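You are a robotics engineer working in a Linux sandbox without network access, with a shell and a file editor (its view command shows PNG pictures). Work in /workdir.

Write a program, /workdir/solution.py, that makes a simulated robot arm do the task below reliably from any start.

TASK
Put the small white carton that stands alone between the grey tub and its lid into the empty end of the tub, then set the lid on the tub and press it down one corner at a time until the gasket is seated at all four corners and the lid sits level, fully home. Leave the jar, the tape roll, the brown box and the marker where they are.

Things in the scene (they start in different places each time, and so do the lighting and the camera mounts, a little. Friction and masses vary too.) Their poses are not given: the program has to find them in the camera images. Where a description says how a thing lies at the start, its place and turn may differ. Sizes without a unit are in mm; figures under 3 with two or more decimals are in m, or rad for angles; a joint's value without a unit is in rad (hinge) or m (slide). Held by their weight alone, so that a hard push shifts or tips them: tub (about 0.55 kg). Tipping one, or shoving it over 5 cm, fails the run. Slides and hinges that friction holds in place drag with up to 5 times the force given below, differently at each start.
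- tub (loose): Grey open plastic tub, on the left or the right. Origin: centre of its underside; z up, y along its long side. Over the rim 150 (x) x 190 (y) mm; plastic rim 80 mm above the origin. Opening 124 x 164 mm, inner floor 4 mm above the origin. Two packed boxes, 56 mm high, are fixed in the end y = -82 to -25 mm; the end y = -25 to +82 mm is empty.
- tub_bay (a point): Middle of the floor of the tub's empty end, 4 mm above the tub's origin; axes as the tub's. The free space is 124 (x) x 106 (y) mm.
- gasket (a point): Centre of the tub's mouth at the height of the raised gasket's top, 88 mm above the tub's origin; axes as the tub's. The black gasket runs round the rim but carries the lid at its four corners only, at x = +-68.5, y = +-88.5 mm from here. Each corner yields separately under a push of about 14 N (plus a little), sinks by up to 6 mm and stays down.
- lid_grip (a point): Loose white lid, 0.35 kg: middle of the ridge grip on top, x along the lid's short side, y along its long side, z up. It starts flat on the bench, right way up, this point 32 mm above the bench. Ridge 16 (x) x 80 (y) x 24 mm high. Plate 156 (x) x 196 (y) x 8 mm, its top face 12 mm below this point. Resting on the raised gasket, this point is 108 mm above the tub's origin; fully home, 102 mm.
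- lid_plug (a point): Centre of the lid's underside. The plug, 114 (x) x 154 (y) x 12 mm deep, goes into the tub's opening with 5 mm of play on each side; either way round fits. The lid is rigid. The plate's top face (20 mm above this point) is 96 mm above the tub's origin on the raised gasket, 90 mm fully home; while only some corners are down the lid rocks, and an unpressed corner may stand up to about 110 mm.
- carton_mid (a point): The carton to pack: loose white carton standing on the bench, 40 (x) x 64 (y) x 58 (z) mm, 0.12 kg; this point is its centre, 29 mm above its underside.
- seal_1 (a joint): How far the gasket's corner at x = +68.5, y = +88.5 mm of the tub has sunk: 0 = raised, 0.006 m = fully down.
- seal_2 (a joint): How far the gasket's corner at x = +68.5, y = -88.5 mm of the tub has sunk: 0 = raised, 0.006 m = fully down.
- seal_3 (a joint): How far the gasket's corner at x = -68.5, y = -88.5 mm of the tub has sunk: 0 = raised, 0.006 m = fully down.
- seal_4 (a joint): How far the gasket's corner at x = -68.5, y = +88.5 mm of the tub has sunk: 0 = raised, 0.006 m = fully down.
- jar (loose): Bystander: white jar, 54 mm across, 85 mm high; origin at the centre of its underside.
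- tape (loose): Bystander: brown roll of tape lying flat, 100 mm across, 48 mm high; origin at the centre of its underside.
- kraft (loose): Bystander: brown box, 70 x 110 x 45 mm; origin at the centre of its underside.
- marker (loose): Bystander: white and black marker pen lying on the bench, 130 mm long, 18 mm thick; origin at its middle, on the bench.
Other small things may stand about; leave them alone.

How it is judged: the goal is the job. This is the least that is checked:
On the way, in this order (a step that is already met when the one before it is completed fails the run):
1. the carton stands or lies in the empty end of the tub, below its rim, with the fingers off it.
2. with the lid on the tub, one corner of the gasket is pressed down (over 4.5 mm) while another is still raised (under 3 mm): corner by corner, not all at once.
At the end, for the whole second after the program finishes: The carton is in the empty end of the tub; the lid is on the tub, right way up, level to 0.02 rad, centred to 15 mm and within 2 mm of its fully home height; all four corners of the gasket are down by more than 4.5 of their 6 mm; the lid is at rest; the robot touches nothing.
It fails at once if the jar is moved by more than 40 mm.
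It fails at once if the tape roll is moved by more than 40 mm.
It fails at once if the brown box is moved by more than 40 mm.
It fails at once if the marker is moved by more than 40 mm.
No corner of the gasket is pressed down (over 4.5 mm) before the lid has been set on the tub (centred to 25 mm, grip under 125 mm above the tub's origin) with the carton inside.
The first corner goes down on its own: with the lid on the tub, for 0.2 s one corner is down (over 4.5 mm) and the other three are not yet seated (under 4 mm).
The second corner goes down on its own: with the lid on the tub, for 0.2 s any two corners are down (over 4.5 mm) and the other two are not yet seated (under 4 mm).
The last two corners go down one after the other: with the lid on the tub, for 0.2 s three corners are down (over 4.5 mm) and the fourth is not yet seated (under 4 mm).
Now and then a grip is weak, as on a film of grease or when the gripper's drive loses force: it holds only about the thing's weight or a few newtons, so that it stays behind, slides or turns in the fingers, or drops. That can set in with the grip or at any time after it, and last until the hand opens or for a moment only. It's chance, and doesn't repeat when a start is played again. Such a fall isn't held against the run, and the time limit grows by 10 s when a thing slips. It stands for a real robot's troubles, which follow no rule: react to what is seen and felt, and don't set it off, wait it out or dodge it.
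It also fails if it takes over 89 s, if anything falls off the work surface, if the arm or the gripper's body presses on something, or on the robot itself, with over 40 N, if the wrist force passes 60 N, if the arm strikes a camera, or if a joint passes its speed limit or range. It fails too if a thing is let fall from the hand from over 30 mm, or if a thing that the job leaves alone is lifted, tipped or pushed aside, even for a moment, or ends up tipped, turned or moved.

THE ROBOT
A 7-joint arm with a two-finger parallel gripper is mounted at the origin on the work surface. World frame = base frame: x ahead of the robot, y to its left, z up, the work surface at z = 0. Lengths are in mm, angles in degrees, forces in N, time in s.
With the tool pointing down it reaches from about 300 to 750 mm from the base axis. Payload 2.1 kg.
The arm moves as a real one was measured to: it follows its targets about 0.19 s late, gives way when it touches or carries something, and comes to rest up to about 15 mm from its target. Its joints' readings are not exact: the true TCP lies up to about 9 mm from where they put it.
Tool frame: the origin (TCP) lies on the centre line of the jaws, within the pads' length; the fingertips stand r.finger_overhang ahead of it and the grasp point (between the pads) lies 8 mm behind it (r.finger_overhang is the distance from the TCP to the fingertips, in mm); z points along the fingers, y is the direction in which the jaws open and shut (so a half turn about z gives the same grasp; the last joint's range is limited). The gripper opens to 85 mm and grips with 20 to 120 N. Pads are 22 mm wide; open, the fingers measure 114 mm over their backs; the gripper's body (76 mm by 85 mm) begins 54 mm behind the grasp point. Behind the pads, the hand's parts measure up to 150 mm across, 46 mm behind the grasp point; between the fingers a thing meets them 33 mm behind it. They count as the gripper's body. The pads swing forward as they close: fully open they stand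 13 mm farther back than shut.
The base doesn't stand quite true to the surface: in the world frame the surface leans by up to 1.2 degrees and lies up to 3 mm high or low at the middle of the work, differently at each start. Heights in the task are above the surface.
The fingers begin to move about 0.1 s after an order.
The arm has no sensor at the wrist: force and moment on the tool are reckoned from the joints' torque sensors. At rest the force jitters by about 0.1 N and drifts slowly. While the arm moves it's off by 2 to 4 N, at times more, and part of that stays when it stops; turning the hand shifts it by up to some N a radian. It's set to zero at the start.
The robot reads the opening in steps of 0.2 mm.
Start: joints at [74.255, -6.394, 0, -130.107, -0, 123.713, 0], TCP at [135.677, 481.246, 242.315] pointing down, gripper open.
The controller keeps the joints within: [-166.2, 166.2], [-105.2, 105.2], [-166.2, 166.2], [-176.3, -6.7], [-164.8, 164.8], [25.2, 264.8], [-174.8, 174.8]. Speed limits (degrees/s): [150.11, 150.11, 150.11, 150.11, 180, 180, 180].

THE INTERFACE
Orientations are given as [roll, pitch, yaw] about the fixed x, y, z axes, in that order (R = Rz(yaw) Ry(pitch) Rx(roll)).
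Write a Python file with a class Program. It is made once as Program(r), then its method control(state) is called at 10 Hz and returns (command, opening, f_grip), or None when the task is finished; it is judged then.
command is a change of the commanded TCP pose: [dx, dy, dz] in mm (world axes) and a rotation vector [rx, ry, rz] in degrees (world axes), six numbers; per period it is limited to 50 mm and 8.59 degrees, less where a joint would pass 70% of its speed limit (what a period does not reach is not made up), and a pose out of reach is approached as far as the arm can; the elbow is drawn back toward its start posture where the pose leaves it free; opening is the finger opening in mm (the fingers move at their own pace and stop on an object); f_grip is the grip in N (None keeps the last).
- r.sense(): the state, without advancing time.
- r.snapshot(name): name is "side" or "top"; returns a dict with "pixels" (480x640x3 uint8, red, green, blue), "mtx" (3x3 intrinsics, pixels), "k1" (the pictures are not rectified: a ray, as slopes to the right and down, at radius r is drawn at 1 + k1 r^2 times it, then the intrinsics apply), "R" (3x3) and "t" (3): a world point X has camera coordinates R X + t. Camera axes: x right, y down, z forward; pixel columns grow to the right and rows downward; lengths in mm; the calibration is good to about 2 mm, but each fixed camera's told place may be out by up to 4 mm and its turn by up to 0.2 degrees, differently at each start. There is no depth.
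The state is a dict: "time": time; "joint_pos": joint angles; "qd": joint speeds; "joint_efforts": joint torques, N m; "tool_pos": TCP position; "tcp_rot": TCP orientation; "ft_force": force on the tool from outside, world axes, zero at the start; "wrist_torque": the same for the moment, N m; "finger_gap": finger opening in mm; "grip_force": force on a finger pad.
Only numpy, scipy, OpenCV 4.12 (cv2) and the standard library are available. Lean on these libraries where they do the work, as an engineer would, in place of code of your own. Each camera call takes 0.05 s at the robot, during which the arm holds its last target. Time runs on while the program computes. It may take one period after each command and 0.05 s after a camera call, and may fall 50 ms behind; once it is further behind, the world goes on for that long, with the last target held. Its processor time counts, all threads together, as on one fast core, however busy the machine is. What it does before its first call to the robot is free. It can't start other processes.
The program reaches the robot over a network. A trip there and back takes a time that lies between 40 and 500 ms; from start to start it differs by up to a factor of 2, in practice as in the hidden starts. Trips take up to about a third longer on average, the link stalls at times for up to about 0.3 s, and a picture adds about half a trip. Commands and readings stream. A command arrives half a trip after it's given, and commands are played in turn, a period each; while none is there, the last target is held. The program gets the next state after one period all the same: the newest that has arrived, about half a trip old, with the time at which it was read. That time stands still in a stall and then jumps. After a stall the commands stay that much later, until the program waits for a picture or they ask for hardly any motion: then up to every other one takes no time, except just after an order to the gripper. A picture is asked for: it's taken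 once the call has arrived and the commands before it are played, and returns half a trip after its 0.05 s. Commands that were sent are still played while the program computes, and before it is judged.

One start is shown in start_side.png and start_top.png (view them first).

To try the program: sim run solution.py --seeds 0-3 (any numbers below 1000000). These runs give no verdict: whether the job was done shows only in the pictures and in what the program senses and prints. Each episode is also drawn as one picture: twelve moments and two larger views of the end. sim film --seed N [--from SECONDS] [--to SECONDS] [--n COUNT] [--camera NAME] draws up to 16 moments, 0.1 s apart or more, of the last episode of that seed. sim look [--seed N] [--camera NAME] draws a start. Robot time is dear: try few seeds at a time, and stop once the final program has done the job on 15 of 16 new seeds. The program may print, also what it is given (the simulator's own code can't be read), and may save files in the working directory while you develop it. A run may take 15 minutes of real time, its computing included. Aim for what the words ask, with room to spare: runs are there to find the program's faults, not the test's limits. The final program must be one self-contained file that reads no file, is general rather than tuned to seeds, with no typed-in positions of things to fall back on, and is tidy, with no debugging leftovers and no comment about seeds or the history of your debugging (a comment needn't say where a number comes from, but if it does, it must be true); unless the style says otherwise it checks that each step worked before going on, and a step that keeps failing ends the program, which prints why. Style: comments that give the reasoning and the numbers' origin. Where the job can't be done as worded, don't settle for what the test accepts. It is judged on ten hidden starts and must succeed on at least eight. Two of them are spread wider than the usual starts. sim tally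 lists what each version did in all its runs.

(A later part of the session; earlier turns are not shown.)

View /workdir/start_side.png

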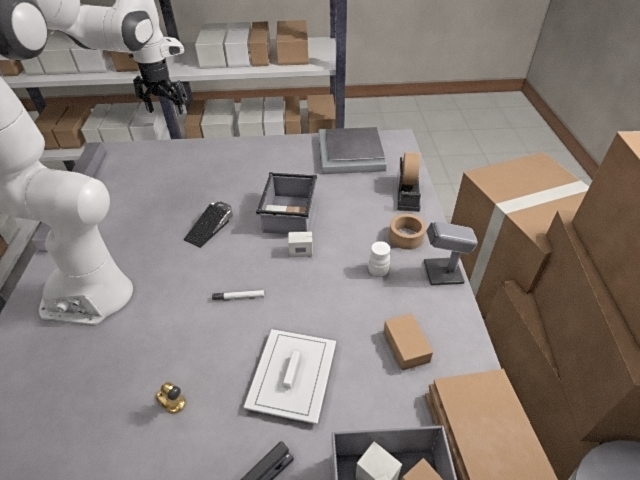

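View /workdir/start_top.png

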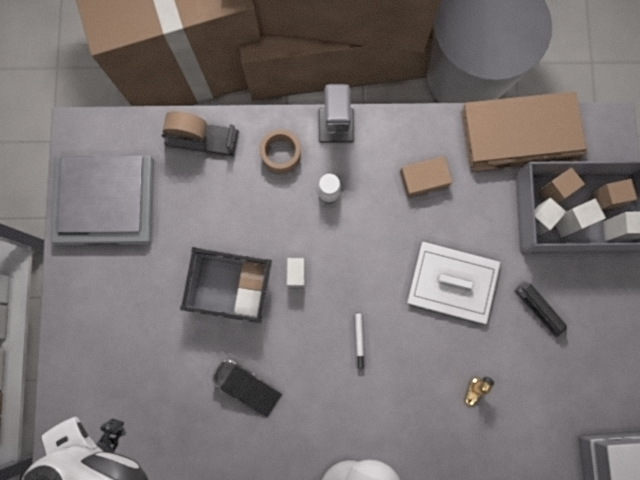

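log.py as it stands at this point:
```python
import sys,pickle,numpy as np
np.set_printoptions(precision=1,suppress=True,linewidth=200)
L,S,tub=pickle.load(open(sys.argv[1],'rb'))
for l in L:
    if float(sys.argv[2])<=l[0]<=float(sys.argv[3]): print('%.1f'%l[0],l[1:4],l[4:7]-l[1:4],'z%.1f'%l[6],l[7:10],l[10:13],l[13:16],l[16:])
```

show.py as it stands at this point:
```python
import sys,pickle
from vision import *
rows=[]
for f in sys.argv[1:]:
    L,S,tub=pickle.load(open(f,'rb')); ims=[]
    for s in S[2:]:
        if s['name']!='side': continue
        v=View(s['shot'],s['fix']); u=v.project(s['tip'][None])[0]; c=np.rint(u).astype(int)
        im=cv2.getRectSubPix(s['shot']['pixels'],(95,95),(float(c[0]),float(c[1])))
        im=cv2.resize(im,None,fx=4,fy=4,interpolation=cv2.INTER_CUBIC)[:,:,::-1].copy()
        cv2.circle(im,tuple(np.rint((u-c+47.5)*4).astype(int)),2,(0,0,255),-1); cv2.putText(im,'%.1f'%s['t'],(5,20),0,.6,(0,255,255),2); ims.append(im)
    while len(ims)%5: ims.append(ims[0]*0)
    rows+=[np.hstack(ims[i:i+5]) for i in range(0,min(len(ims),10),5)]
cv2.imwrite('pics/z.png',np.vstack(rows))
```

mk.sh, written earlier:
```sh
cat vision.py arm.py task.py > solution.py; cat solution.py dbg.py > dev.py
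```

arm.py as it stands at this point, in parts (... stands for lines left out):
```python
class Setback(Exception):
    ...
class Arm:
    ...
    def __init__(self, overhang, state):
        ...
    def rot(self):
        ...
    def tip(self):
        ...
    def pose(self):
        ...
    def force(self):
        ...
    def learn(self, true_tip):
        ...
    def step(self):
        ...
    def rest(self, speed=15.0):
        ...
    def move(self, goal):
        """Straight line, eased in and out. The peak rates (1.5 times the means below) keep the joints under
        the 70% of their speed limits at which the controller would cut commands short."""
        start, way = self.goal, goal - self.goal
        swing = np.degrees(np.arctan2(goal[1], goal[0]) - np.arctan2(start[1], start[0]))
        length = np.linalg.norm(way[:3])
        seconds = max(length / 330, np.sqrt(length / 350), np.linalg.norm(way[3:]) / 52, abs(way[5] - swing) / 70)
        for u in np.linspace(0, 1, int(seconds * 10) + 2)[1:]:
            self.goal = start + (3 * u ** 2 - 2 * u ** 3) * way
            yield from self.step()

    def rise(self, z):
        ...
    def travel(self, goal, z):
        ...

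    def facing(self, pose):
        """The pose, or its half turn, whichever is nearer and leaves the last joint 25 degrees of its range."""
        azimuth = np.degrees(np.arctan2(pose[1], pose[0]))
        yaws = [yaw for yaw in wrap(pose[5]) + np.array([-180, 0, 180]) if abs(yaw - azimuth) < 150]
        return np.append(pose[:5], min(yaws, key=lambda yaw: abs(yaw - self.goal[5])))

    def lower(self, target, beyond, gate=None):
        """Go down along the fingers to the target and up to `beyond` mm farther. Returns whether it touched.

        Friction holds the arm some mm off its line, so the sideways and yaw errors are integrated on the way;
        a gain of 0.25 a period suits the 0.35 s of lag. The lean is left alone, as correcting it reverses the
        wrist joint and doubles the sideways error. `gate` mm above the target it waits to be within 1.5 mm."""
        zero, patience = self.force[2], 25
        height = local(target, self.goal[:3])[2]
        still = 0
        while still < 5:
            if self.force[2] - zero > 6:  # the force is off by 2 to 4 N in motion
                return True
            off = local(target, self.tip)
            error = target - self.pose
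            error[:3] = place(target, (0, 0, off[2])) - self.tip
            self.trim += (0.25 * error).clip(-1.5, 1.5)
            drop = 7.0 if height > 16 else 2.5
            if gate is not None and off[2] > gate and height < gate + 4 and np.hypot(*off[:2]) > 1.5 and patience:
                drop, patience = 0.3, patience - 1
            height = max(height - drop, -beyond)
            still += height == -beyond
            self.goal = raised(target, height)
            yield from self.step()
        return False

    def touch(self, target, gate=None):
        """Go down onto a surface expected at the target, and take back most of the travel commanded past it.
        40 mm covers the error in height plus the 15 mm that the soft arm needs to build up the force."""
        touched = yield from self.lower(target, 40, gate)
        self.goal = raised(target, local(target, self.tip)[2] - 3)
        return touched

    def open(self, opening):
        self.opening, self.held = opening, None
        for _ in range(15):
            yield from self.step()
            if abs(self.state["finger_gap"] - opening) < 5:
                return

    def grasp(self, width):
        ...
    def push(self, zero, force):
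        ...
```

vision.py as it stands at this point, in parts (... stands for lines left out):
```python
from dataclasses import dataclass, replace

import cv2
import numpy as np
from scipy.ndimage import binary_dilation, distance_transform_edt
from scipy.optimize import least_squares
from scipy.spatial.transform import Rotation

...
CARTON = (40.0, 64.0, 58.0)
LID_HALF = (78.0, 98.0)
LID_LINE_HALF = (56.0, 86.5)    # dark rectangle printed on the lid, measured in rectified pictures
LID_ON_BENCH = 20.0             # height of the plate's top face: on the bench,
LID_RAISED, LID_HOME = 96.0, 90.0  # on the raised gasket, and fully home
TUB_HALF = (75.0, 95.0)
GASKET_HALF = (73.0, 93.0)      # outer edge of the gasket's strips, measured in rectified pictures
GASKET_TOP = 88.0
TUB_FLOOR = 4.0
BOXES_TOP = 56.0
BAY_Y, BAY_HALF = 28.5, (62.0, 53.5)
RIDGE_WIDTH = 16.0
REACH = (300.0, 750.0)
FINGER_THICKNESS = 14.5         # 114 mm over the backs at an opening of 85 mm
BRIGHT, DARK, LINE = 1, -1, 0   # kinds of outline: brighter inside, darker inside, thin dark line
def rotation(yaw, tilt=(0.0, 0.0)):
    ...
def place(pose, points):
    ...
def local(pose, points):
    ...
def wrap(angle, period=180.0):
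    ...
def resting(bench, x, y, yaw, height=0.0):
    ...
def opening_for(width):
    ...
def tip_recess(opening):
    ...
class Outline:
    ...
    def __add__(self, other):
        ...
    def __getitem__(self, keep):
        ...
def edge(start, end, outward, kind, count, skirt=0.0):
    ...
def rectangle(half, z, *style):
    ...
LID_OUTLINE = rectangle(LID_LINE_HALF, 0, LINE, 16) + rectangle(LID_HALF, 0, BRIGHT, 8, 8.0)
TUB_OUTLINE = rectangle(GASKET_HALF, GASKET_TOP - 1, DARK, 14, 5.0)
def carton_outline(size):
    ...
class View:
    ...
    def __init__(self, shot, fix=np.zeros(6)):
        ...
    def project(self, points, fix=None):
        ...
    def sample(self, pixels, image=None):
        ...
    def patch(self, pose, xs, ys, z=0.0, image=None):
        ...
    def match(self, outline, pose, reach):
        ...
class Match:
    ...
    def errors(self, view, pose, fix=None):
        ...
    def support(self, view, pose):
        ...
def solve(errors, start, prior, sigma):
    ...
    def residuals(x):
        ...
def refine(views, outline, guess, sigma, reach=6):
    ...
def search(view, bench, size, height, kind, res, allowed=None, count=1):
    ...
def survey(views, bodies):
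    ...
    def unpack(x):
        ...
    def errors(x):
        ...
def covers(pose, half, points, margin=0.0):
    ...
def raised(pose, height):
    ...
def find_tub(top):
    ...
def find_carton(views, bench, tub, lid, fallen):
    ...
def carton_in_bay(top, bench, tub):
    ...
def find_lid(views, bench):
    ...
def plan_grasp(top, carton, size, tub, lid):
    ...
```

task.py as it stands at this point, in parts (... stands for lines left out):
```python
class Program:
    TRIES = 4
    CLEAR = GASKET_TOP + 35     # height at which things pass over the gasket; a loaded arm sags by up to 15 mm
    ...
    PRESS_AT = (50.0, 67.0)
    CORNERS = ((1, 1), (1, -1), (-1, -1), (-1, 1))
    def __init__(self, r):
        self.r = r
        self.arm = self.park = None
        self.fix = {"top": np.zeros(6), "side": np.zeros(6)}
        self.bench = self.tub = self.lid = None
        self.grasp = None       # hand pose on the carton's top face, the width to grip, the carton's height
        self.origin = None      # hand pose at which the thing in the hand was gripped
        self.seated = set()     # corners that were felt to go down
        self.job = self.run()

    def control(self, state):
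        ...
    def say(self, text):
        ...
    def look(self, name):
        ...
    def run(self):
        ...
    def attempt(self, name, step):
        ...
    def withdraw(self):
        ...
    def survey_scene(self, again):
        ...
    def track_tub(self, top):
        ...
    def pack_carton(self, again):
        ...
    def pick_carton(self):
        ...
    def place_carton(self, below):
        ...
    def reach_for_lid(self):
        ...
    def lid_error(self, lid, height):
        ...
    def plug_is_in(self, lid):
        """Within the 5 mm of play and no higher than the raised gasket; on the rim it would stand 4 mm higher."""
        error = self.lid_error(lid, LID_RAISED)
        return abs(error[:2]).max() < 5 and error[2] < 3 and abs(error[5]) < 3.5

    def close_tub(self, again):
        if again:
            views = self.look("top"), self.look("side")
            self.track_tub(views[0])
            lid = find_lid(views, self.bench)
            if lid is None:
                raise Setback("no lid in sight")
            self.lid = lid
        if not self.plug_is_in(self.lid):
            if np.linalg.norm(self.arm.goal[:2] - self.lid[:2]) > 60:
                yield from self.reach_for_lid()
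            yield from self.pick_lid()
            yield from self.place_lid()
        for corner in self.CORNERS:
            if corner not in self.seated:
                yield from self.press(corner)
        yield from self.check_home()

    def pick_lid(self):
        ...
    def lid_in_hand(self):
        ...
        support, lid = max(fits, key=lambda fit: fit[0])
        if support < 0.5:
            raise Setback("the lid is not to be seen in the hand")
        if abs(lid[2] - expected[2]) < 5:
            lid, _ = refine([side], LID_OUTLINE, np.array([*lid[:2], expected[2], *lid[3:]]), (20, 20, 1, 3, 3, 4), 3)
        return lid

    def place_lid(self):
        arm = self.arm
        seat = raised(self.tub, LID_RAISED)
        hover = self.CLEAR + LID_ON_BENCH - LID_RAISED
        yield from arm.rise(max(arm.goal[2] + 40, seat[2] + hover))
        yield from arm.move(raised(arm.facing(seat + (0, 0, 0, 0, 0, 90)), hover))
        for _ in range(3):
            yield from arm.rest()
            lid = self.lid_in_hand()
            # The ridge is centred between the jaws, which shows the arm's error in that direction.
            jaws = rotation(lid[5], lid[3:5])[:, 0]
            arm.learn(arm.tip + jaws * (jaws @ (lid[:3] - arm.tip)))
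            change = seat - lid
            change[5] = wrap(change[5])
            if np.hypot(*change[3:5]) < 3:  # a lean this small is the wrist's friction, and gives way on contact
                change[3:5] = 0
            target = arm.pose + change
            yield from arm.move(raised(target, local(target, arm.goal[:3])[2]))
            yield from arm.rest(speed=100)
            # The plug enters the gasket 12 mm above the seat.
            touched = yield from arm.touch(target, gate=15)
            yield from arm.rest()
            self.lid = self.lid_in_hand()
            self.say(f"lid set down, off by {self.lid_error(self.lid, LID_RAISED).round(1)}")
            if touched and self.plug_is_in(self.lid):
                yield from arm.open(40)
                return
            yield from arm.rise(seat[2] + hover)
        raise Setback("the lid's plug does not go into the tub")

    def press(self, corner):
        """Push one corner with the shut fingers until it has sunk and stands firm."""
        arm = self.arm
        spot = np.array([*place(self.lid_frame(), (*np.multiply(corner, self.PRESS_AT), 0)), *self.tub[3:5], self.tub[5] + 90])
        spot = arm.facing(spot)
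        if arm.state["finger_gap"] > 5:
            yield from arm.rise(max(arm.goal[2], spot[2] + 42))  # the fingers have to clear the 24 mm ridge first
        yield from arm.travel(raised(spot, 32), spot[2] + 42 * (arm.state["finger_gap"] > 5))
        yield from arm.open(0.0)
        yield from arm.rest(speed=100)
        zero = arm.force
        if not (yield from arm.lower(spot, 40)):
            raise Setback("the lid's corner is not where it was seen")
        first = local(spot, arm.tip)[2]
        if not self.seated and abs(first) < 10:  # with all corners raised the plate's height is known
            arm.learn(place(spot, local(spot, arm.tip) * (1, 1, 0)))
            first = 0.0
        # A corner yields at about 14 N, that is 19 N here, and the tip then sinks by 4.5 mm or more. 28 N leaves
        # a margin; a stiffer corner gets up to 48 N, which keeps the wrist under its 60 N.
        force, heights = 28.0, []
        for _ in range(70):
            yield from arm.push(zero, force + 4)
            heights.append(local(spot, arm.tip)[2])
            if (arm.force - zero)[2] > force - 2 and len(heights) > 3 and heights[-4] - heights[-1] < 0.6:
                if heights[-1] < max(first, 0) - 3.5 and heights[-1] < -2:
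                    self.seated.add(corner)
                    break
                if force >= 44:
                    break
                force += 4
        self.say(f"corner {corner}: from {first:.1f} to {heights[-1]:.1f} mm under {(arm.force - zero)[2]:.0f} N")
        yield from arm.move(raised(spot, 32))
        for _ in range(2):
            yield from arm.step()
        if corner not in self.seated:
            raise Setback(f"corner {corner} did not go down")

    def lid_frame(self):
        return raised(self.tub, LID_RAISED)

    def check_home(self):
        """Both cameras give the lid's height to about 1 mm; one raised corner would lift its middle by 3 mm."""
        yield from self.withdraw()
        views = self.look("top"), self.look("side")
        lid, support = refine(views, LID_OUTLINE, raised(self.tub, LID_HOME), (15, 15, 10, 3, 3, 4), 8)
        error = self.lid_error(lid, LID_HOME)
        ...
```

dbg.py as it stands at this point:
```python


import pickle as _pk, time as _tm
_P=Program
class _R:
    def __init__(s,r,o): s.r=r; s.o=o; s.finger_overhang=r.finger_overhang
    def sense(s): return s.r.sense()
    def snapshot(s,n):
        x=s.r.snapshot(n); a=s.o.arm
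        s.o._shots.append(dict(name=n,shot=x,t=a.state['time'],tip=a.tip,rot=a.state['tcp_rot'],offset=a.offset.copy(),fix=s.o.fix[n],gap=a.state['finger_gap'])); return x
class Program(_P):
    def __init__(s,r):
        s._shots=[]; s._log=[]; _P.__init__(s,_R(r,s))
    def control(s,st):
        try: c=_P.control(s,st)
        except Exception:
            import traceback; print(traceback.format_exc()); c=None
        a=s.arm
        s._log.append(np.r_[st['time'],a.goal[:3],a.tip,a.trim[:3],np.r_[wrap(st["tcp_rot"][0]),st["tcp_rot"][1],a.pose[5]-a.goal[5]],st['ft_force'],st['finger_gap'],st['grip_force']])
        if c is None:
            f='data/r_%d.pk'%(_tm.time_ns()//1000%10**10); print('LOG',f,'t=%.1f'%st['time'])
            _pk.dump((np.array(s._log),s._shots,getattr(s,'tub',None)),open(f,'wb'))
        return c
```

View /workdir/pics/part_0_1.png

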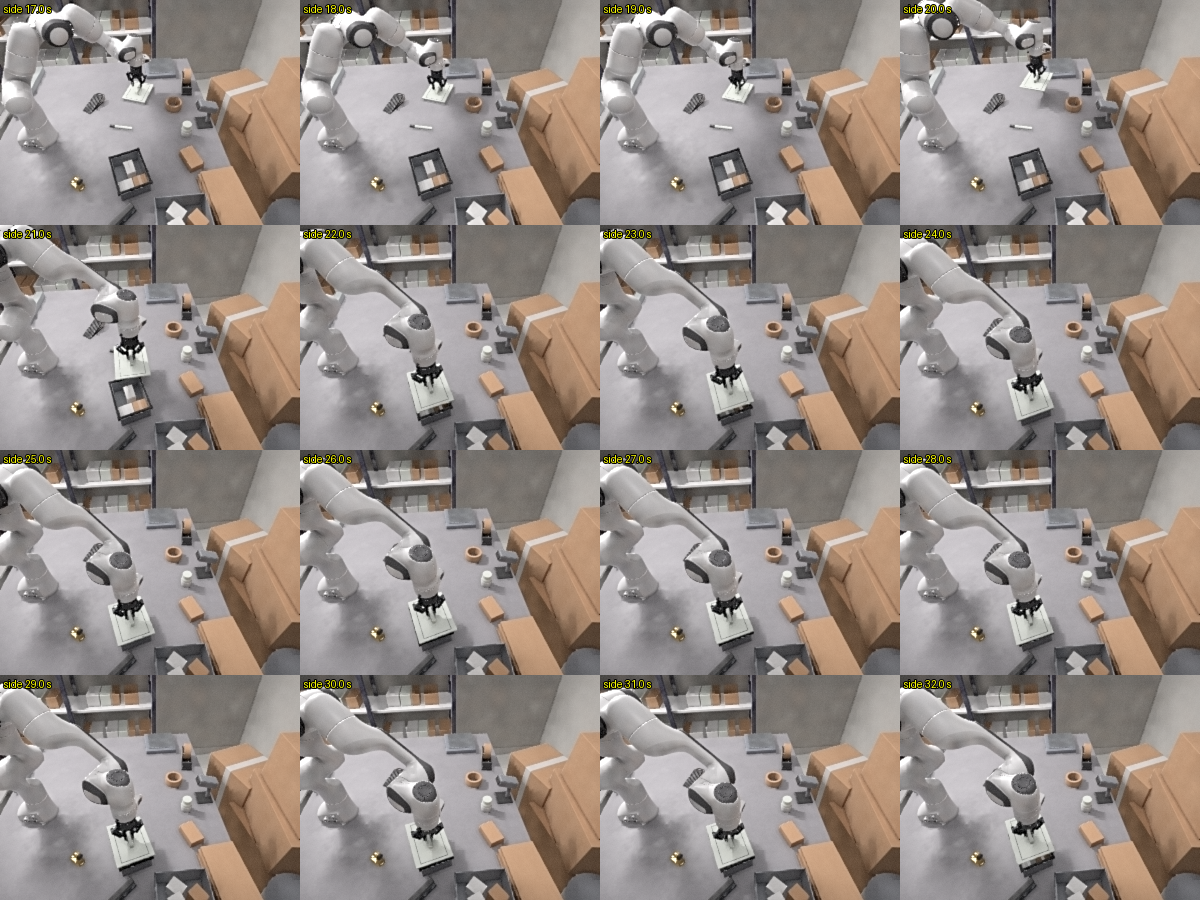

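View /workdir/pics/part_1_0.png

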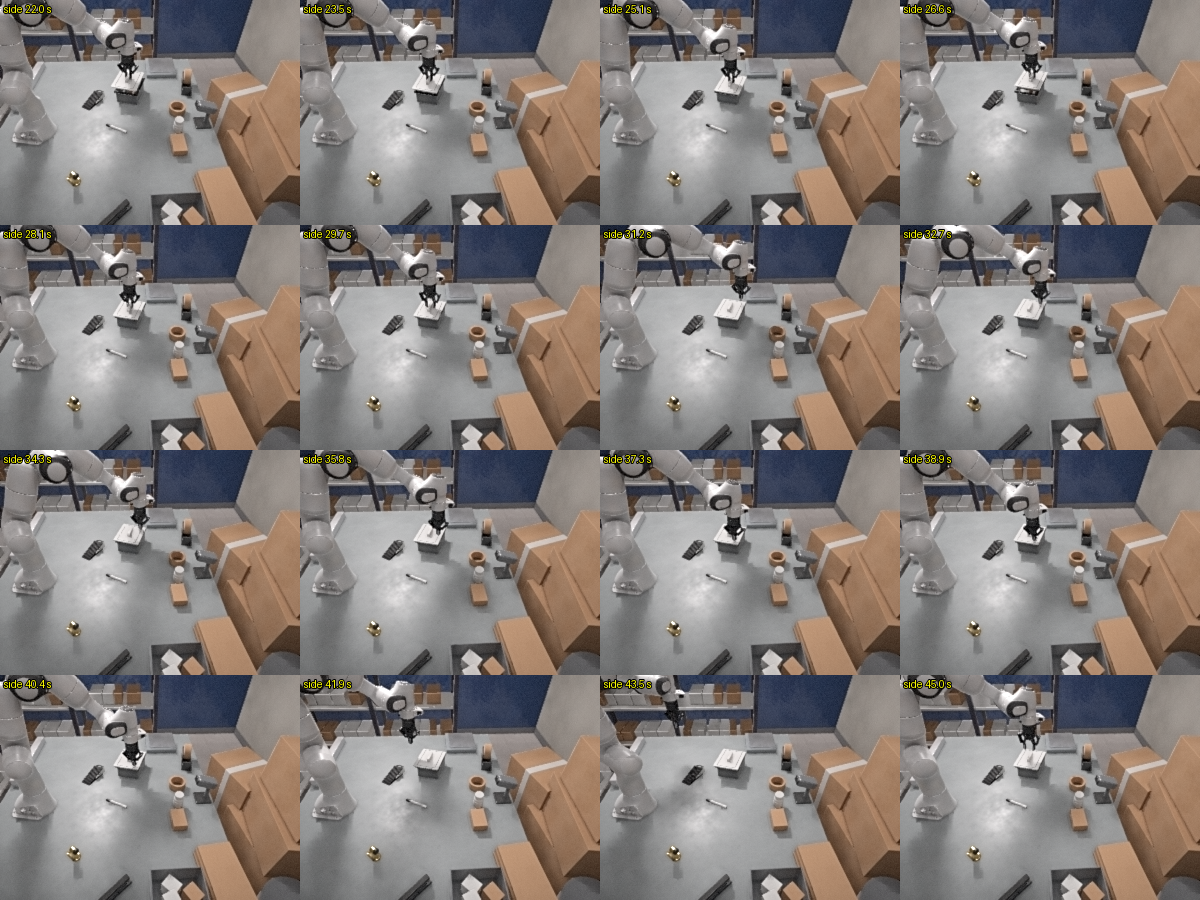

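```bash
cd /workdir; python3 - <<'E'
s=open('arm.py').read()
s=s.replace('''        start, way = self.goal, goal - self.goal
''','''        start, way, trim = self.goal, goal - self.goal, self.trim
''').replace('''            self.goal = start + (3 * u ** 2 - 2 * u ** 3) * way
''','''            u = 3 * u ** 2 - 2 * u ** 3
            self.goal, self.trim = start + u * way, (1 - u) * trim
''')
a=s.index("    def lower("); b=s.index("    def touch(")
s=s[:a]+'''    def lower(self, target, beyond, gate=None):
        """Go down along the fingers to the target and up to `beyond` mm farther. Returns whether it touched.

        Joint friction makes the descending arm run about 5 mm nearer to the base than asked, which is added
        beforehand. What remains of the sideways and yaw errors is integrated, less the corrections of the last
        0.5 s that have yet to show. The lean is left alone: correcting it reverses the wrist joint and doubles
        the sideways error. With a `gate` it goes slowly, and passes that height only when well in line."""
        zero, start = self.force[2], local(target, self.goal[:3])[2]
        outward = np.array([*target[:2] / np.hypot(*target[:2]), 0, 0, 0, 0])
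        pending, misses = deque(maxlen=5), deque([np.inf], maxlen=3)
        height, still, patience = start, 0, 25
        for period in count():
            if self.force[2] - zero > 6:  # the force is off by 2 to 4 N in motion
                return True
            if still == 5:
                return False
            off = local(target, self.tip)
            if period < 3:
                self.trim = self.trim + outward * 5 / 3
            elif period > 4:
                error = target - self.pose
                error[:3] = place(target, (0, 0, off[2])) - self.tip
                pending.append((0.5 * (error - sum(pending))).clip(-2, 2))
                self.trim = self.trim + pending[-1]
                misses.append(np.hypot(*off[:2]))
            drop = 6.0 if height > (16 if gate is None else gate + 25) else 2.5 if gate is None else 1.8
            if gate is not None and off[2] > gate - 2 and height < gate and max(misses) > 1.5 and patience:
                drop, patience = 0.3, patience - 1
            height = max(height - drop, -beyond)
            still += height == -beyond
            self.goal = raised(target, height)
            yield from self.step()

'''+s[b:]
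s=s.replace("zero, start = self.force[2], local(target, self.goal[:3])[2]","zero, height = self.force[2], local(target, self.goal[:3])[2]").replace("height, still, patience = start, 0, 25","still, patience = 0, 25")
open('arm.py','w').write(s)
s=open('vision.py').read()
s=s.replace("from dataclasses import dataclass, replace\n","from collections import deque\nfrom dataclasses import dataclass, replace\nfrom itertools import count\n")
open('vision.py','w').write(s)
s=open('task.py').read()
a=s.index("    def place_lid("); b=s.index("    def press(")
s=s[:a]+'''    def place_lid(self, tub_moved):
        arm = self.arm
        carry = max(arm.goal[2] + 40, self.tub[2] + self.CLEAR + LID_ON_BENCH + 10)
        for _ in range(3):
            yield from arm.rise(carry)
            if tub_moved:  # 2 N will slide it, so any brush with the lid does; step aside for the top camera
                aside = self.tub[1] - 300 * np.sign(self.tub[1])
                yield from arm.move(arm.facing(np.array([self.tub[0], aside, *arm.goal[2:]])))
                yield from arm.rest(speed=100)
                self.track_tub(self.look("top"))
            seat = raised(self.tub, LID_RAISED)
            yield from arm.move(arm.facing(np.array([*seat[:2], carry, *arm.goal[3:5], seat[5] + 90])))
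            target = yield from self.aim_lid(seat)
            touched = yield from arm.touch(target, gate=15)  # the plug enters the gasket 12 mm above the seat
            yield from arm.rest()
            self.lid = self.lid_in_hand()
            self.say(f"lid set down, off by {self.lid_error(self.lid, LID_RAISED).round(1)}")
            if touched and self.plug_is_in(self.lid):
                yield from arm.open(40)
                return
            tub_moved = True
        raise Setback("the lid's plug does not go into the tub")

    def aim_lid(self, seat):
        """Move over the tub so that the lid, however it sits in the fingers, is level and in line with its seat.
        Returns the hand's pose that seats it."""
        arm = self.arm
        for _ in range(3):
            yield from arm.rest()
            lid = self.lid_in_hand()
            self.say(f"in hand {(lid - arm.pose).round(1)}")
            # The ridge is centred between the jaws, which shows the arm's error in that direction.
            jaws = rotation(lid[5], lid[3:5])[:, 0]
            arm.learn(arm.tip + jaws * (jaws @ (lid[:3] - arm.tip)))
            change = seat - lid
            change[5] = wrap(change[5])
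            level = np.hypot(*change[3:5]) < 4  # a lean this small is the wrist's friction, and gives way on contact
            if level:
                change[3:5] = 0
            target = arm.pose + change
            yield from arm.move(raised(target, local(target, arm.goal[:3])[2]) if level else
                                np.array([*arm.goal[:3], *target[3:]]))
            if level:
                return target
        raise Setback("the lid keeps swinging in the fingers")

'''+s[b:]
s=s.replace('''        if not self.plug_is_in(self.lid):
''','''        if self.jammed or not self.plug_is_in(self.lid):
''').replace("yield from self.place_lid()","yield from self.place_lid(tub_moved=again)\n            self.jammed = False")
s=s.replace('''        self.job = self''','''        self.jammed = False     # a corner would not go down, so the plug has to be resting on the rim
        self.job = self''')
s=s.replace('''        if corner not in self.seated:
            raise''','''        if corner not in self.seated:
            self.jammed = True
            raise''')
s=s.replace('''        """Within the 5 mm of play and no higher than the raised gasket; on the rim it would stand 4 mm higher."""
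        error = self.lid_error(lid, LID_RAISED)
        return abs(error[:2]).max() < 5 and error[2] < 3 and abs(error[5]) < 3.5''','''        """Within the 5 mm of play and no higher than the raised gasket; on the rim it would stand 4 mm higher.
        Once corners are down, the presses may have shifted tub and lid together, and the height has to tell."""
        error = self.lid_error(lid, LID_RAISED)
        play = 15 if error[2] < -1.5 else 5
        return abs(error[:2]).max() < play and -10 < error[2] < 3 and np.linalg.norm(error[3:]) < 4''')
s=s.replace('''    def lid_frame(self):
        return raised(self.tub, LID_RAISED)

''','').replace('''        spot = np.array([*place(self.lid_frame(), (*np.multiply(corner, self.PRESS_AT), 0)), *self.tub[3:5], self.tub[5] + 90])
        spot = arm.facing(spot)''','''        # The gasket's corners are where the tub is, unless the lid has dragged it: take the mean of both.
        xy = np.multiply(corner, self.PRESS_AT) + local(self.tub, self.lid[:3])[:2] / 2
        spot = arm.facing(np.array([*place(self.tub, (*xy, LID_RAISED)), *self.tub[3:5], self.tub[5] + 90]))''')
s=s.replace("raised(spot, 32)","raised(spot, 42)").replace('''        if arm.state["finger_gap"] > 5:
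            yield from arm.rise(max(arm.goal[2], spot[2] + 42))  # the fingers have to clear the 24 mm ridge first
        yield from arm.travel(raised(spot, 42), spot[2] + 42 * (arm.state["finger_gap"] > 5))
''','''        yield from arm.travel(raised(spot, 42), arm.goal[2])  # 42 mm up, the fingers clear the 24 mm ridge
''')
open('task.py','w').write(s)
s=open('dbg.py').read()
s=s.replace("        if c is None:","        if c is None or (st['time']>86 and not hasattr(s,'_d')):\n            s._d=1")
open('dbg.py','w').write(s)
E
sh mk.sh; sim run dev.py --seeds 0-1
```

```text
seed 0: ran (49.93 s, 0.5 s of it while the program computed)
  peaks (forces smoothed over 0.04 s; joint_speed as a share of its limit): {'wrist_N': 29.45, 'joint_speed': 0.41}
  printed:
     16.3 s: the carton is in the tub
     22.4 s: in hand [ -7.4  -1.7   0.1  -0.1   1.4 -90.2]
     26.0 s: lid set down, off by [ 3.3  3.   1.4 -0.6  1.   0.1]
     31.4 s: corner (1, 1): from 0.0 to -5.3 mm under 28 N
     36.2 s: corner (1, -1): from 0.5 to -5.4 mm under 27 N
     40.8 s: corner (-1, -1): from -0.6 to -5.3 mm under 29 N
     45.8 s: corner (-1, 1): from -0.9 to -6.7 mm under 27 N
     48.6 s: lid off its home by [ 4.9 -0.4  1.9 -0.2  0.2 -1. ]
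     48.6 s: done
    LOG data/r_9503535052.pk t=48.2
seed 1: ran (59.12 s, 0.98 s of it while the program computed)
  peaks (forces smoothed over 0.04 s; joint_speed as a share of its limit): {'wrist_N': 28.23, 'joint_speed': 0.48}
  printed:
     16.3 s: the carton is in the tub
     22.3 s: in hand [  2.8   3.8  -0.3  -1.6   2.  -90.1]
     25.7 s: lid set down, off by [ 2.9 -6.1 -6.4 -9.4 -3.1 -0.3]
     29.6 s: in hand [  0.3  -2.8  -6.6 -10.4  -3.5 -90. ]
     30.9 s: in hand [  0.3   3.8  -8.3  -9.   -2.3 -89.8]
     34.5 s: lid set down, off by [ 1.8 -3.7  1.4 -0.5  0.7  0.4]
     39.6 s: corner (1, 1): from 0.0 to -5.3 mm under 28 N
     44.4 s: corner (1, -1): from -0.0 to -5.9 mm under 26 N
     49.2 s: corner (-1, -1): from -0.5 to -5.6 mm under 28 N
     53.7 s: corner (-1, 1): from -0.5 to -6.4 mm under 26 N
     57.8 s: lid off its home by [ 1.7 -4.2  0.9 -0.2  0.3  1.3]
     57.8 s: done
    LOG data/r_9531029646.pk t=57.4
seed 0 drawn, picture: /workdir/pics/film_30_0.png
seed 1 drawn, picture: /workdir/pics/film_30_1.png
2 run
```

```bash
cd /workdir; python3 log.py data/r_9531029646.pk 22 27.5; echo; python3 log.py data/r_9503535052.pk 22.4 26.8; python3 show.py data/r_9531029646.pk data/r_9503535052.pk
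```

View /workdir/pics/z.png

```text
22.0 [ 467.6 -287.8  153.5] [ -5.1   3.2 -11. ] z142.5 [ 0.  0. -0.] [ 1.5  0.  -0.3] [ 0.4  1.3 -4.9] [14.9 60.5]
22.1 [ 470.2 -288.7  153.4] [ -3.7   5.2 -11.2] z142.1 [ 0.  0. -0.] [ 1.5 -0.  -0.4] [ 0.8  1.4 -4.5] [14.9 60.5]
22.4 [ 469.2 -290.6  153.4] [ -2.9   6.9 -11.3] z142.1 [ 0.  0. -0.] [ 1.3 -0.2 -0.5] [ 1.1  1.3 -4. ] [14.9 60.5]
22.5 [ 469.1 -290.6  147.4] [-2.8  6.7 -5.3] z142.0 [ 1.4 -0.9  0. ] [ 1.3 -0.2 -0.5] [ 1.   1.4 -4.1] [14.9 60.5]
22.6 [ 469.  -290.6  141.4] [-2.8  6.4  0.7] z142.0 [ 2.8 -1.8  0. ] [ 1.3 -0.2 -0.5] [ 0.9  2.1 -3.7] [14.9 60.5]
22.7 [ 468.9 -290.6  135.4] [-3.2  5.5  6.7] z142.0 [ 4.2 -2.6  0. ] [ 1.2 -0.3 -0.6] [ 1.1  2.3 -3.7] [14.9 60.5]
22.8 [ 468.9 -290.6  133.6] [-4.1  4.5  7.6] z141.2 [ 4.2 -2.6  0. ] [ 1.3 -0.4 -0.7] [ 2.1  1.8 -3. ] [14.9 60.5]
22.9 [ 468.9 -290.6  131.8] [-5.3  4.2  6.4] z138.2 [ 4.2 -2.6  0. ] [ 1.5 -0.6 -0.7] [ 2.1  2.7 -2.6] [14.9 60.5]
23.0 [ 468.9 -290.6  130. ] [-6.4  4.4  3.4] z133.4 [ 6.2 -4.6 -0. ] [ 1.9 -0.9 -0.7] [ 0.9  1.6 -3.4] [14.9 60.5]
23.1 [ 468.8 -290.6  128.2] [-6.7  4.6  0.2] z128.3 [ 8.2 -5.9 -0.1] [ 2.2 -1.1 -0.6] [ 1.3  3.5 -3.1] [14.9 60.5]
23.2 [ 468.8 -290.6  126.4] [-6.3  4.5 -1.9] z124.5 [ 9.4 -6.5 -0.1] [ 2.3 -1.2 -0.6] [ 1.2  2.5 -3.9] [14.9 60.5]
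23.3 [ 468.8 -290.7  124.6] [-5.3  4.  -2.3] z122.2 [ 9.4 -6.6 -0.1] [ 2.3 -1.3 -0.5] [ 1.6  2.2 -3.3] [14.9 60.5]
23.4 [ 468.8 -290.7  122.8] [-3.8  2.8 -1.8] z121.0 [ 8.7 -6.  -0.1] [ 2.3 -1.3 -0.3] [ 1.4  1.8 -3.7] [14.9 60.5]
23.5 [ 468.7 -290.7  121. ] [-2.1  1.5 -1.1] z119.8 [ 7.5 -5.  -0.1] [ 2.2 -1.2 -0.2] [ 1.   2.3 -3.3] [14.9 60.5]
23.6 [ 468.7 -290.7  119.2] [-1.   0.6 -0.9] z118.3 [ 7.4 -5.2 -0.1] [ 2.2 -1.2 -0.2] [ 1.4  2.8 -3.6] [14.9 60.5]
23.7 [ 468.7 -290.7  117.4] [-0.6  0.5 -1. ] z116.4 [ 8.1 -5.8 -0.1] [ 2.2 -1.3 -0.2] [ 1.9  2.2 -4.1] [14.9 60.5]
23.8 [ 468.6 -290.7  115.6] [-0.4  0.7 -1. ] z114.6 [ 8.9 -6.5 -0.1] [ 2.2 -1.3 -0.2] [ 1.8  1.9 -3.9] [14.9 60.5]
23.9 [ 468.6 -290.7  113.8] [-0.2  0.8 -0.8] z113.0 [ 9.3 -6.9 -0.1] [ 2.2 -1.4 -0.2] [ 1.7  1.6 -3.9] [14.9 60.5]
24.0 [ 468.6 -290.7  112. ] [ 0.1  0.7 -0.5] z111.4 [ 8.9 -6.8 -0.1] [ 2.1 -1.4 -0.2] [ 1.5  2.5 -3.8] [14.9 60.5]
24.1 [ 468.6 -290.7  110.2] [ 0.4  0.6 -0.5] z109.7 [ 8.  -6.2 -0.1] [ 2.1 -1.4 -0.2] [ 1.1  1.1 -4.6] [14.9 60.5]
24.2 [ 468.5 -290.7  108.4] [ 0.7  0.4 -0.6] z107.8 [ 7.3 -5.9 -0.1] [ 2.1 -1.4 -0.1] [ 0.8  2.1 -2.9] [14.9 60.5]
24.3 [ 468.5 -290.7  106.6] [ 0.8  0.2 -0.7] z105.9 [ 7.3 -6.  -0.1] [ 2.1 -1.4 -0.2] [ 1.   2.1 -3.2] [14.9 60.5]
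24.4 [ 468.5 -290.7  104.8] [ 0.9  0.1 -0.7] z104.1 [ 7.6 -6.3 -0.1] [ 2.  -1.5 -0.2] [ 0.8  2.7 -3.8] [14.9 60.5]
24.5 [ 468.4 -290.7  103. ] [ 1.1  0.1 -0.5] z102.5 [ 7.9 -6.7 -0.1] [ 2.  -1.5 -0.2] [ 1.1  2.3 -4. ] [14.9 60.5]
24.6 [ 468.4 -290.7  101.2] [ 1.4 -0.  -0. ] z101.1 [ 7.7 -6.7 -0.1] [ 2.  -1.5 -0.2] [ 1.3  2.6 -3. ] [14.9 60.5]
24.7 [ 468.4 -290.7   99.4] [ 1.9 -0.1  1. ] z100.4 [ 6.9 -6.4 -0. ] [ 1.9 -1.5 -0.2] [ 1.2  2.7 -2.4] [14.9 60.4]
24.8 [ 468.4 -290.7   97.6] [ 2.2 -0.2  2. ] z99.6 [ 6.  -6.1 -0. ] [ 1.8 -1.5 -0.2] [ 0.6  2.8 -2.2] [14.9 60.2]
24.9 [ 468.3 -290.7   95.8] [ 2.5 -0.3  2.5] z98.3 [ 5.4 -5.9 -0. ] [ 1.8 -1.5 -0.1] [ 1.2  1.8 -1.7] [14.9 60. ]
25.0 [ 468.3 -290.7   94. ] [ 2.5 -0.4  3.5] z97.5 [ 5.3 -5.9 -0. ] [ 1.8 -1.5 -0.1] [0. 3. 1.] [14.9 60.5]
25.1 [ 468.3 -290.7   92.2] [ 2.6 -0.4  5.2] z97.4 [ 5.3 -6.1 -0. ] [ 1.7 -1.6 -0.1] [-0.1  3.5  1.8] [14.9 60.6]
25.2 [ 468.3 -290.7   94.3] [ 2.7 -0.5  3. ] z97.3 [ 5.3 -6.1 -0. ] [ 1.6 -1.6 -0.1] [-0.2  3.6  4.2] [14.9 60.9]
25.3 [ 468.3 -290.7   94.3] [ 2.8 -0.5  2.9] z97.2 [ 5.3 -6.1 -0. ] [ 1.6 -1.6 -0.2] [-0.4  4.1  5.1] [14.9 61. ]
25.4 [ 468.3 -290.7   94.3] [ 3.  -0.6  2.9] z97.2 [ 5.3 -6.1 -0. ] [ 1.5 -1.6 -0.2] [-0.7  4.1  5.5] [14.9 61.1]
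25.5 [ 468.3 -290.7  100.5] [ 3.  -0.6 -3.3] z97.1 [ 4.8 -5.4 -0. ] [ 1.5 -1.6 -0.2] [-0.9  4.1  6.2] [14.9 61.2]
25.8 [ 468.3 -290.7  115.2] [  3.   -0.6 -18. ] z97.2 [ 3.5 -3.9 -0. ] [ 1.4 -1.7 -0.2] [-0.7  4.2  6.6] [14.9 61.2]
25.9 [ 468.3 -290.7  132.7] [  3.   -0.6 -35.5] z97.2 [ 1.9 -2.1 -0. ] [ 1.4 -1.7 -0.1] [-0.4  4.1  5. ] [14.9 61.1]
26.0 [ 468.3 -290.7  147.4] [  3.   -0.6 -50.1] z97.3 [ 0.6 -0.6 -0. ] [ 1.4 -1.6 -0.1] [ 1.   3.  -0.7] [14.9 60.4]
26.1 [ 468.3 -290.7  153.5] [  3.3  -0.8 -55.4] z98.2 [ 0. -0. -0.] [ 1.4 -1.6 -0. ] [ 1.   1.8 -5.5] [14.9 59.8]
26.2 [ 468.2 -282.2  153.5] [  4.6  -9.7 -50.2] z103.4 [ 0. -0. -0.] [ 1.2 -1.3  0.1] [ 2.   2.6 -6.3] [14.9 59.8]
26.3 [ 468.1 -259.2  153.5] [  4.9 -31.8 -39. ] z114.5 [ 0. -0. -0.] [ 1.  -1.2  0.2] [ 2.7  2.4 -5.2] [14.9 59.8]
26.4 [ 467.8 -225.2  153.5] [  5.  -64.5 -25.4] z128.1 [ 0. -0. -0.] [ 0.7 -1.1  0.3] [ 0.9  0.8 -4. ] [14.9 59.8]
26.5 [ 467.5 -184.1  153.5] [   6.  -102.7  -14.9] z138.7 [ 0. -0. -0.] [ 0.5 -1.   0.2] [ 1.8 -0.6 -3.8] [14.9 59.8]
26.6 [ 467.2 -139.2  153.5] [   7.3 -137.2  -10.9] z142.7 [ 0. -0. -0.] [ 0.4 -1.   0.1] [ 1.6 -1.1 -2.8] [14.9 59.8]
26.7 [466.9 -94.4 153.5] [   7.6 -160.   -12. ] z141.6 [ 0. -0. -0.] [ 0.7 -1.5 -0. ] [ 0.8 -1.6 -4.1] [14.9 59.8]
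26.8 [466.6 -53.2 153.5] [   8.3 -166.   -14.4] z139.1 [ 0. -0. -0.] [ 1.2 -2.1 -0. ] [ 1.2 -1.  -3.8] [14.9 59.8]
26.9 [466.3 -19.3 153.5] [   9.4 -154.8  -15.5] z138.1 [ 0. -0. -0.] [ 1.8 -2.6  0.2] [ 1.7  0.4 -5.3] [14.9 59.8]
27.0 [466.1   3.7 153.5] [   9.9 -128.7  -14.7] z138.8 [ 0. -0. -0.] [ 2.3 -2.5  0.5] [ 2.1  1.5 -3.5] [14.9 59.8]
27.1 [466.1  12.2 153.5] [  8.5 -89.8 -13.1] z140.5 [ 0. -0. -0.] [ 2.6 -2.2  0.9] [ 1.6  2.5 -3.7] [14.9 59.8]
27.2 [466.1  12.2 153.5] [  5.2 -49.  -11.5] z142.1 [ 0. -0. -0.] [ 2.8 -1.7  1.2] [ 2.   2.8 -4. ] [14.9 59.8]
27.3 [466.1  12.2 153.5] [  1.5 -18.3 -10.5] z143.1 [ 0. -0. -0.] [ 2.8 -1.2  1.3] [ 1.4  3.4 -3.3] [14.9 59.8]
27.4 [466.1  12.2 153.5] [ -1.5  -0.2 -10.1] z143.5 [ 0. -0. -0.] [ 2.9 -0.9  1.4] [ 1.6  4.4 -4.2] [14.9 59.8]

22.5 [478.3 297.7 159.2] [-10.9  -1.8 -10.2] z149.1 [ 0. -0. -0.] [ 0.6 -1.3 -0.1] [-0.5  1.  -3.9] [14.9 61.5]
22.6 [478.3 297.7 153.2] [-10.8  -1.8  -4.2] z149.1 [1.4 0.9 0. ] [ 0.6 -1.3 -0.1] [-0.7  0.8 -4.1] [14.9 61.5]
22.7 [478.3 297.8 147.2] [-10.   -2.1   2.2] z149.5 [2.8 1.8 0. ] [ 0.5 -1.3 -0.1] [-0.5  0.7 -4.5] [14.9 61.5]
22.8 [478.3 297.9 141.2] [-7.6 -2.3  9.1] z150.3 [4.2 2.6 0. ] [ 0.4 -1.4 -0.2] [-1.   1.3 -3.2] [14.9 61.5]
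22.9 [478.3 297.9 139.4] [-5.1 -2.1 10.5] z149.9 [4.2 2.6 0. ] [ 0.4 -1.4 -0.4] [-0.4  0.6 -3. ] [14.9 61.5]
23.0 [478.3 298.  137.6] [-4.2 -2.1  8.9] z146.6 [4.2 2.6 0. ] [ 0.6 -1.3 -0.4] [-0.7 -1.  -2.7] [14.9 61.5]
23.1 [478.3 298.  135.8] [-4.5 -2.   5.2] z141.1 [6.2 3.6 0. ] [ 1.  -1.  -0.4] [ 0.4  0.2 -3.9] [14.9 61.5]
23.2 [478.3 298.  134. ] [-5.1 -1.9  1.3] z135.3 [7.8 4.1 0. ] [ 1.4 -0.6 -0.4] [-0.9  0.9 -2.9] [14.9 61.5]
23.3 [478.3 298.  132.2] [-5.3 -1.8 -1. ] z131.3 [8.7 4.3 0. ] [ 1.6 -0.4 -0.4] [-0.   0.7 -3.9] [14.9 61.5]
23.4 [478.3 298.1 130.5] [-4.7 -1.5 -1.4] z129.1 [8.8 4.2 0. ] [ 1.7 -0.3 -0.4] [-0.6  0.6 -3.5] [14.9 61.5]
23.5 [478.3 298.1 128.7] [-3.4 -0.9 -0.6] z128.0 [8.2 3.9 0. ] [ 1.6 -0.3 -0.4] [-0.3  0.3 -3.3] [14.9 61.5]
23.6 [478.3 298.1 126.9] [-2.  -0.4  0.2] z127.0 [7.2 3.4 0. ] [ 1.6 -0.3 -0.4] [-0.9 -0.8 -3.5] [14.9 61.5]
23.7 [478.3 298.1 125.1] [-0.9 -0.1  0.6] z125.7 [7.2 3.6 0. ] [ 1.5 -0.3 -0.5] [-0.7 -0.3 -3.6] [14.9 61.5]
23.8 [478.3 298.2 123.3] [-0.4 -0.2  0.6] z123.8 [7.7 3.9 0. ] [ 1.5 -0.2 -0.5] [-0.3 -0.  -4. ] [14.9 61.5]
23.9 [478.3 298.2 121.5] [-0.3 -0.3  0.5] z122.0 [8.3 4.2 0. ] [ 1.5 -0.2 -0.4] [-0.4  0.9 -3.9] [14.9 61.5]
24.0 [478.3 298.2 119.7] [-0.1 -0.2  0.6] z120.3 [8.7 4.3 0. ] [ 1.4 -0.1 -0.4] [ 0.1  0.3 -4.5] [14.9 61.5]
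24.1 [478.3 298.2 117.9] [ 0.1 -0.1  0.8] z118.6 [8.4 4.1 0. ] [ 1.4 -0.1 -0.3] [ 0.3  0.4 -3.9] [14.9 61.5]
24.2 [478.3 298.2 116.1] [0.3 0.  0.8] z116.9 [7.7 3.8 0. ] [ 1.4 -0.1 -0.1] [ 0.7 -0.1 -3.4] [14.9 61.5]
24.3 [478.3 298.3 114.3] [ 0.6 -0.   0.8] z115.1 [7.1 3.7 0. ] [ 1.3 -0.1 -0.1] [ 0.4 -0.8 -3. ] [14.9 61.5]
24.4 [478.3 298.3 112.5] [ 0.9 -0.1  0.9] z113.4 [7.  3.8 0. ] [ 1.3 -0.  -0. ] [-0.3 -0.7 -2.5] [14.9 61.5]
24.5 [478.3 298.3 110.7] [ 1.2 -0.2  0.8] z111.4 [7.1 4.1 0. ] [ 1.3 -0.  -0.1] [-1.1  0.9 -3.1] [14.9 61.5]
24.6 [478.2 298.3 108.9] [ 1.4 -0.2  1.1] z109.9 [7.2 4.3 0. ] [ 1.2  0.  -0. ] [-0.8  1.2 -2.9] [14.9 61.5]
24.7 [478.2 298.4 107.1] [ 1.5 -0.1  1.1] z108.2 [7.  4.3 0. ] [ 1.2  0.1 -0. ] [-1.9  0.8 -3. ] [14.9 61.5]
24.8 [478.2 298.4 105.3] [1.6 0.1 1.3] z106.5 [6.5 4.  0. ] [1.2 0.1 0. ] [-1.3  0.2 -2.3] [14.9 61.5]
24.9 [478.2 298.4 103.5] [2.  0.3 2.5] z106.0 [5.8 3.7 0. ] [1.1 0.1 0.1] [-2.2 -0.1 -0.9] [14.9 61.5]
25.0 [478.2 298.4 101.7] [2.4 0.4 4.2] z105.8 [5.2 3.5 0. ] [1.  0.  0.1] [-2.  -0.7 -1.3] [14.9 61.4]
25.1 [478.2 298.5  99.9] [2.7 0.5 5.7] z105.6 [4.8 3.5 0. ] [0.9 0.  0.1] [-2.4 -0.6 -0.4] [14.9 61.5]
25.2 [478.2 298.5  98.1] [2.8 0.5 7.2] z105.2 [4.6 3.6 0. ] [0.8 0.  0.1] [-3.2 -1.2  0.6] [14.9 61.6]
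25.3 [478.2 298.5  96.3] [2.8 0.5 8.5] z104.7 [4.4 3.6 0. ] [0.8 0.  0.2] [-3.5 -1.   1.8] [14.9 61.7]
25.4 [478.2 298.5 101.4] [3.1 0.6 3. ] z104.4 [4.4 3.6 0. ] [ 0.6 -0.1  0.2] [-2.8 -1.1  2.6] [14.9 61.7]
25.5 [478.2 298.5 101.4] [3.4 0.7 2.6] z104.0 [4.4 3.6 0. ] [ 0.5 -0.1  0.2] [-3.5 -1.5  4. ] [14.9 61.8]
25.6 [478.2 298.5 101.4] [3.6 0.8 2.2] z103.6 [4.4 3.6 0. ] [ 0.4 -0.2  0.2] [-3.3 -1.7  4.5] [14.9 61.9]
25.7 [478.2 298.5 101.4] [3.7 0.9 2.1] z103.5 [4.4 3.6 0. ] [ 0.3 -0.2  0.2] [-3.2 -1.6  4.9] [14.9 61.9]
26.1 [478.2 298.5 101.4] [3.7 0.9 2.1] z103.5 [4.4 3.6 0. ] [ 0.3 -0.2  0.2] [-3.6 -1.9  5.9] [14.9 62. ]
26.1 [478.2 298.5 101.4] [3.7 0.9 2.1] z103.5 [4.4 3.6 0. ] [ 0.3 -0.2  0.2] [-3.6 -2.   5.8] [14.9 62. ]
26.3 [478.2 298.5 101.4] [3.5 0.7 1.5] z102.9 [4.4 3.6 0. ] [ 0.3 -0.1  0.1] [-0.8  0.   0.7] [28.2  0. ]
26.4 [478.2 298.5 108.1] [ 3.4  0.5 -5.8] z102.3 [3.7 3.1 0. ] [ 0.4 -0.1  0.1] [-0.9 -0.2  0.1] [39.7  0. ]
26.5 [478.2 298.5 123. ] [  3.2   0.5 -21. ] z102.0 [2.2 1.8 0. ] [ 0.4 -0.   0.1] [-1.1 -0.4  0.3] [40.  0.]
26.6 [478.2 298.5 137.9] [  3.2   0.5 -35.9] z102.0 [0.7 0.6 0. ] [ 0.4 -0.   0.1] [-1.2 -0.3  0.4] [40.  0.]
26.7 [478.2 298.5 144.7] [  3.2   0.6 -42.7] z102.0 [0. 0. 0.] [ 0.4 -0.   0.1] [-1.3 -0.4  0.1] [40.  0.]
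26.8 [485.3 303.3 144.7] [ -3.   -3.7 -40.5] z104.1 [0. 0. 0.] [ 0.3 -0.2  0. ] [-0.3 -0.8 -1.7] [40.  0.]
```

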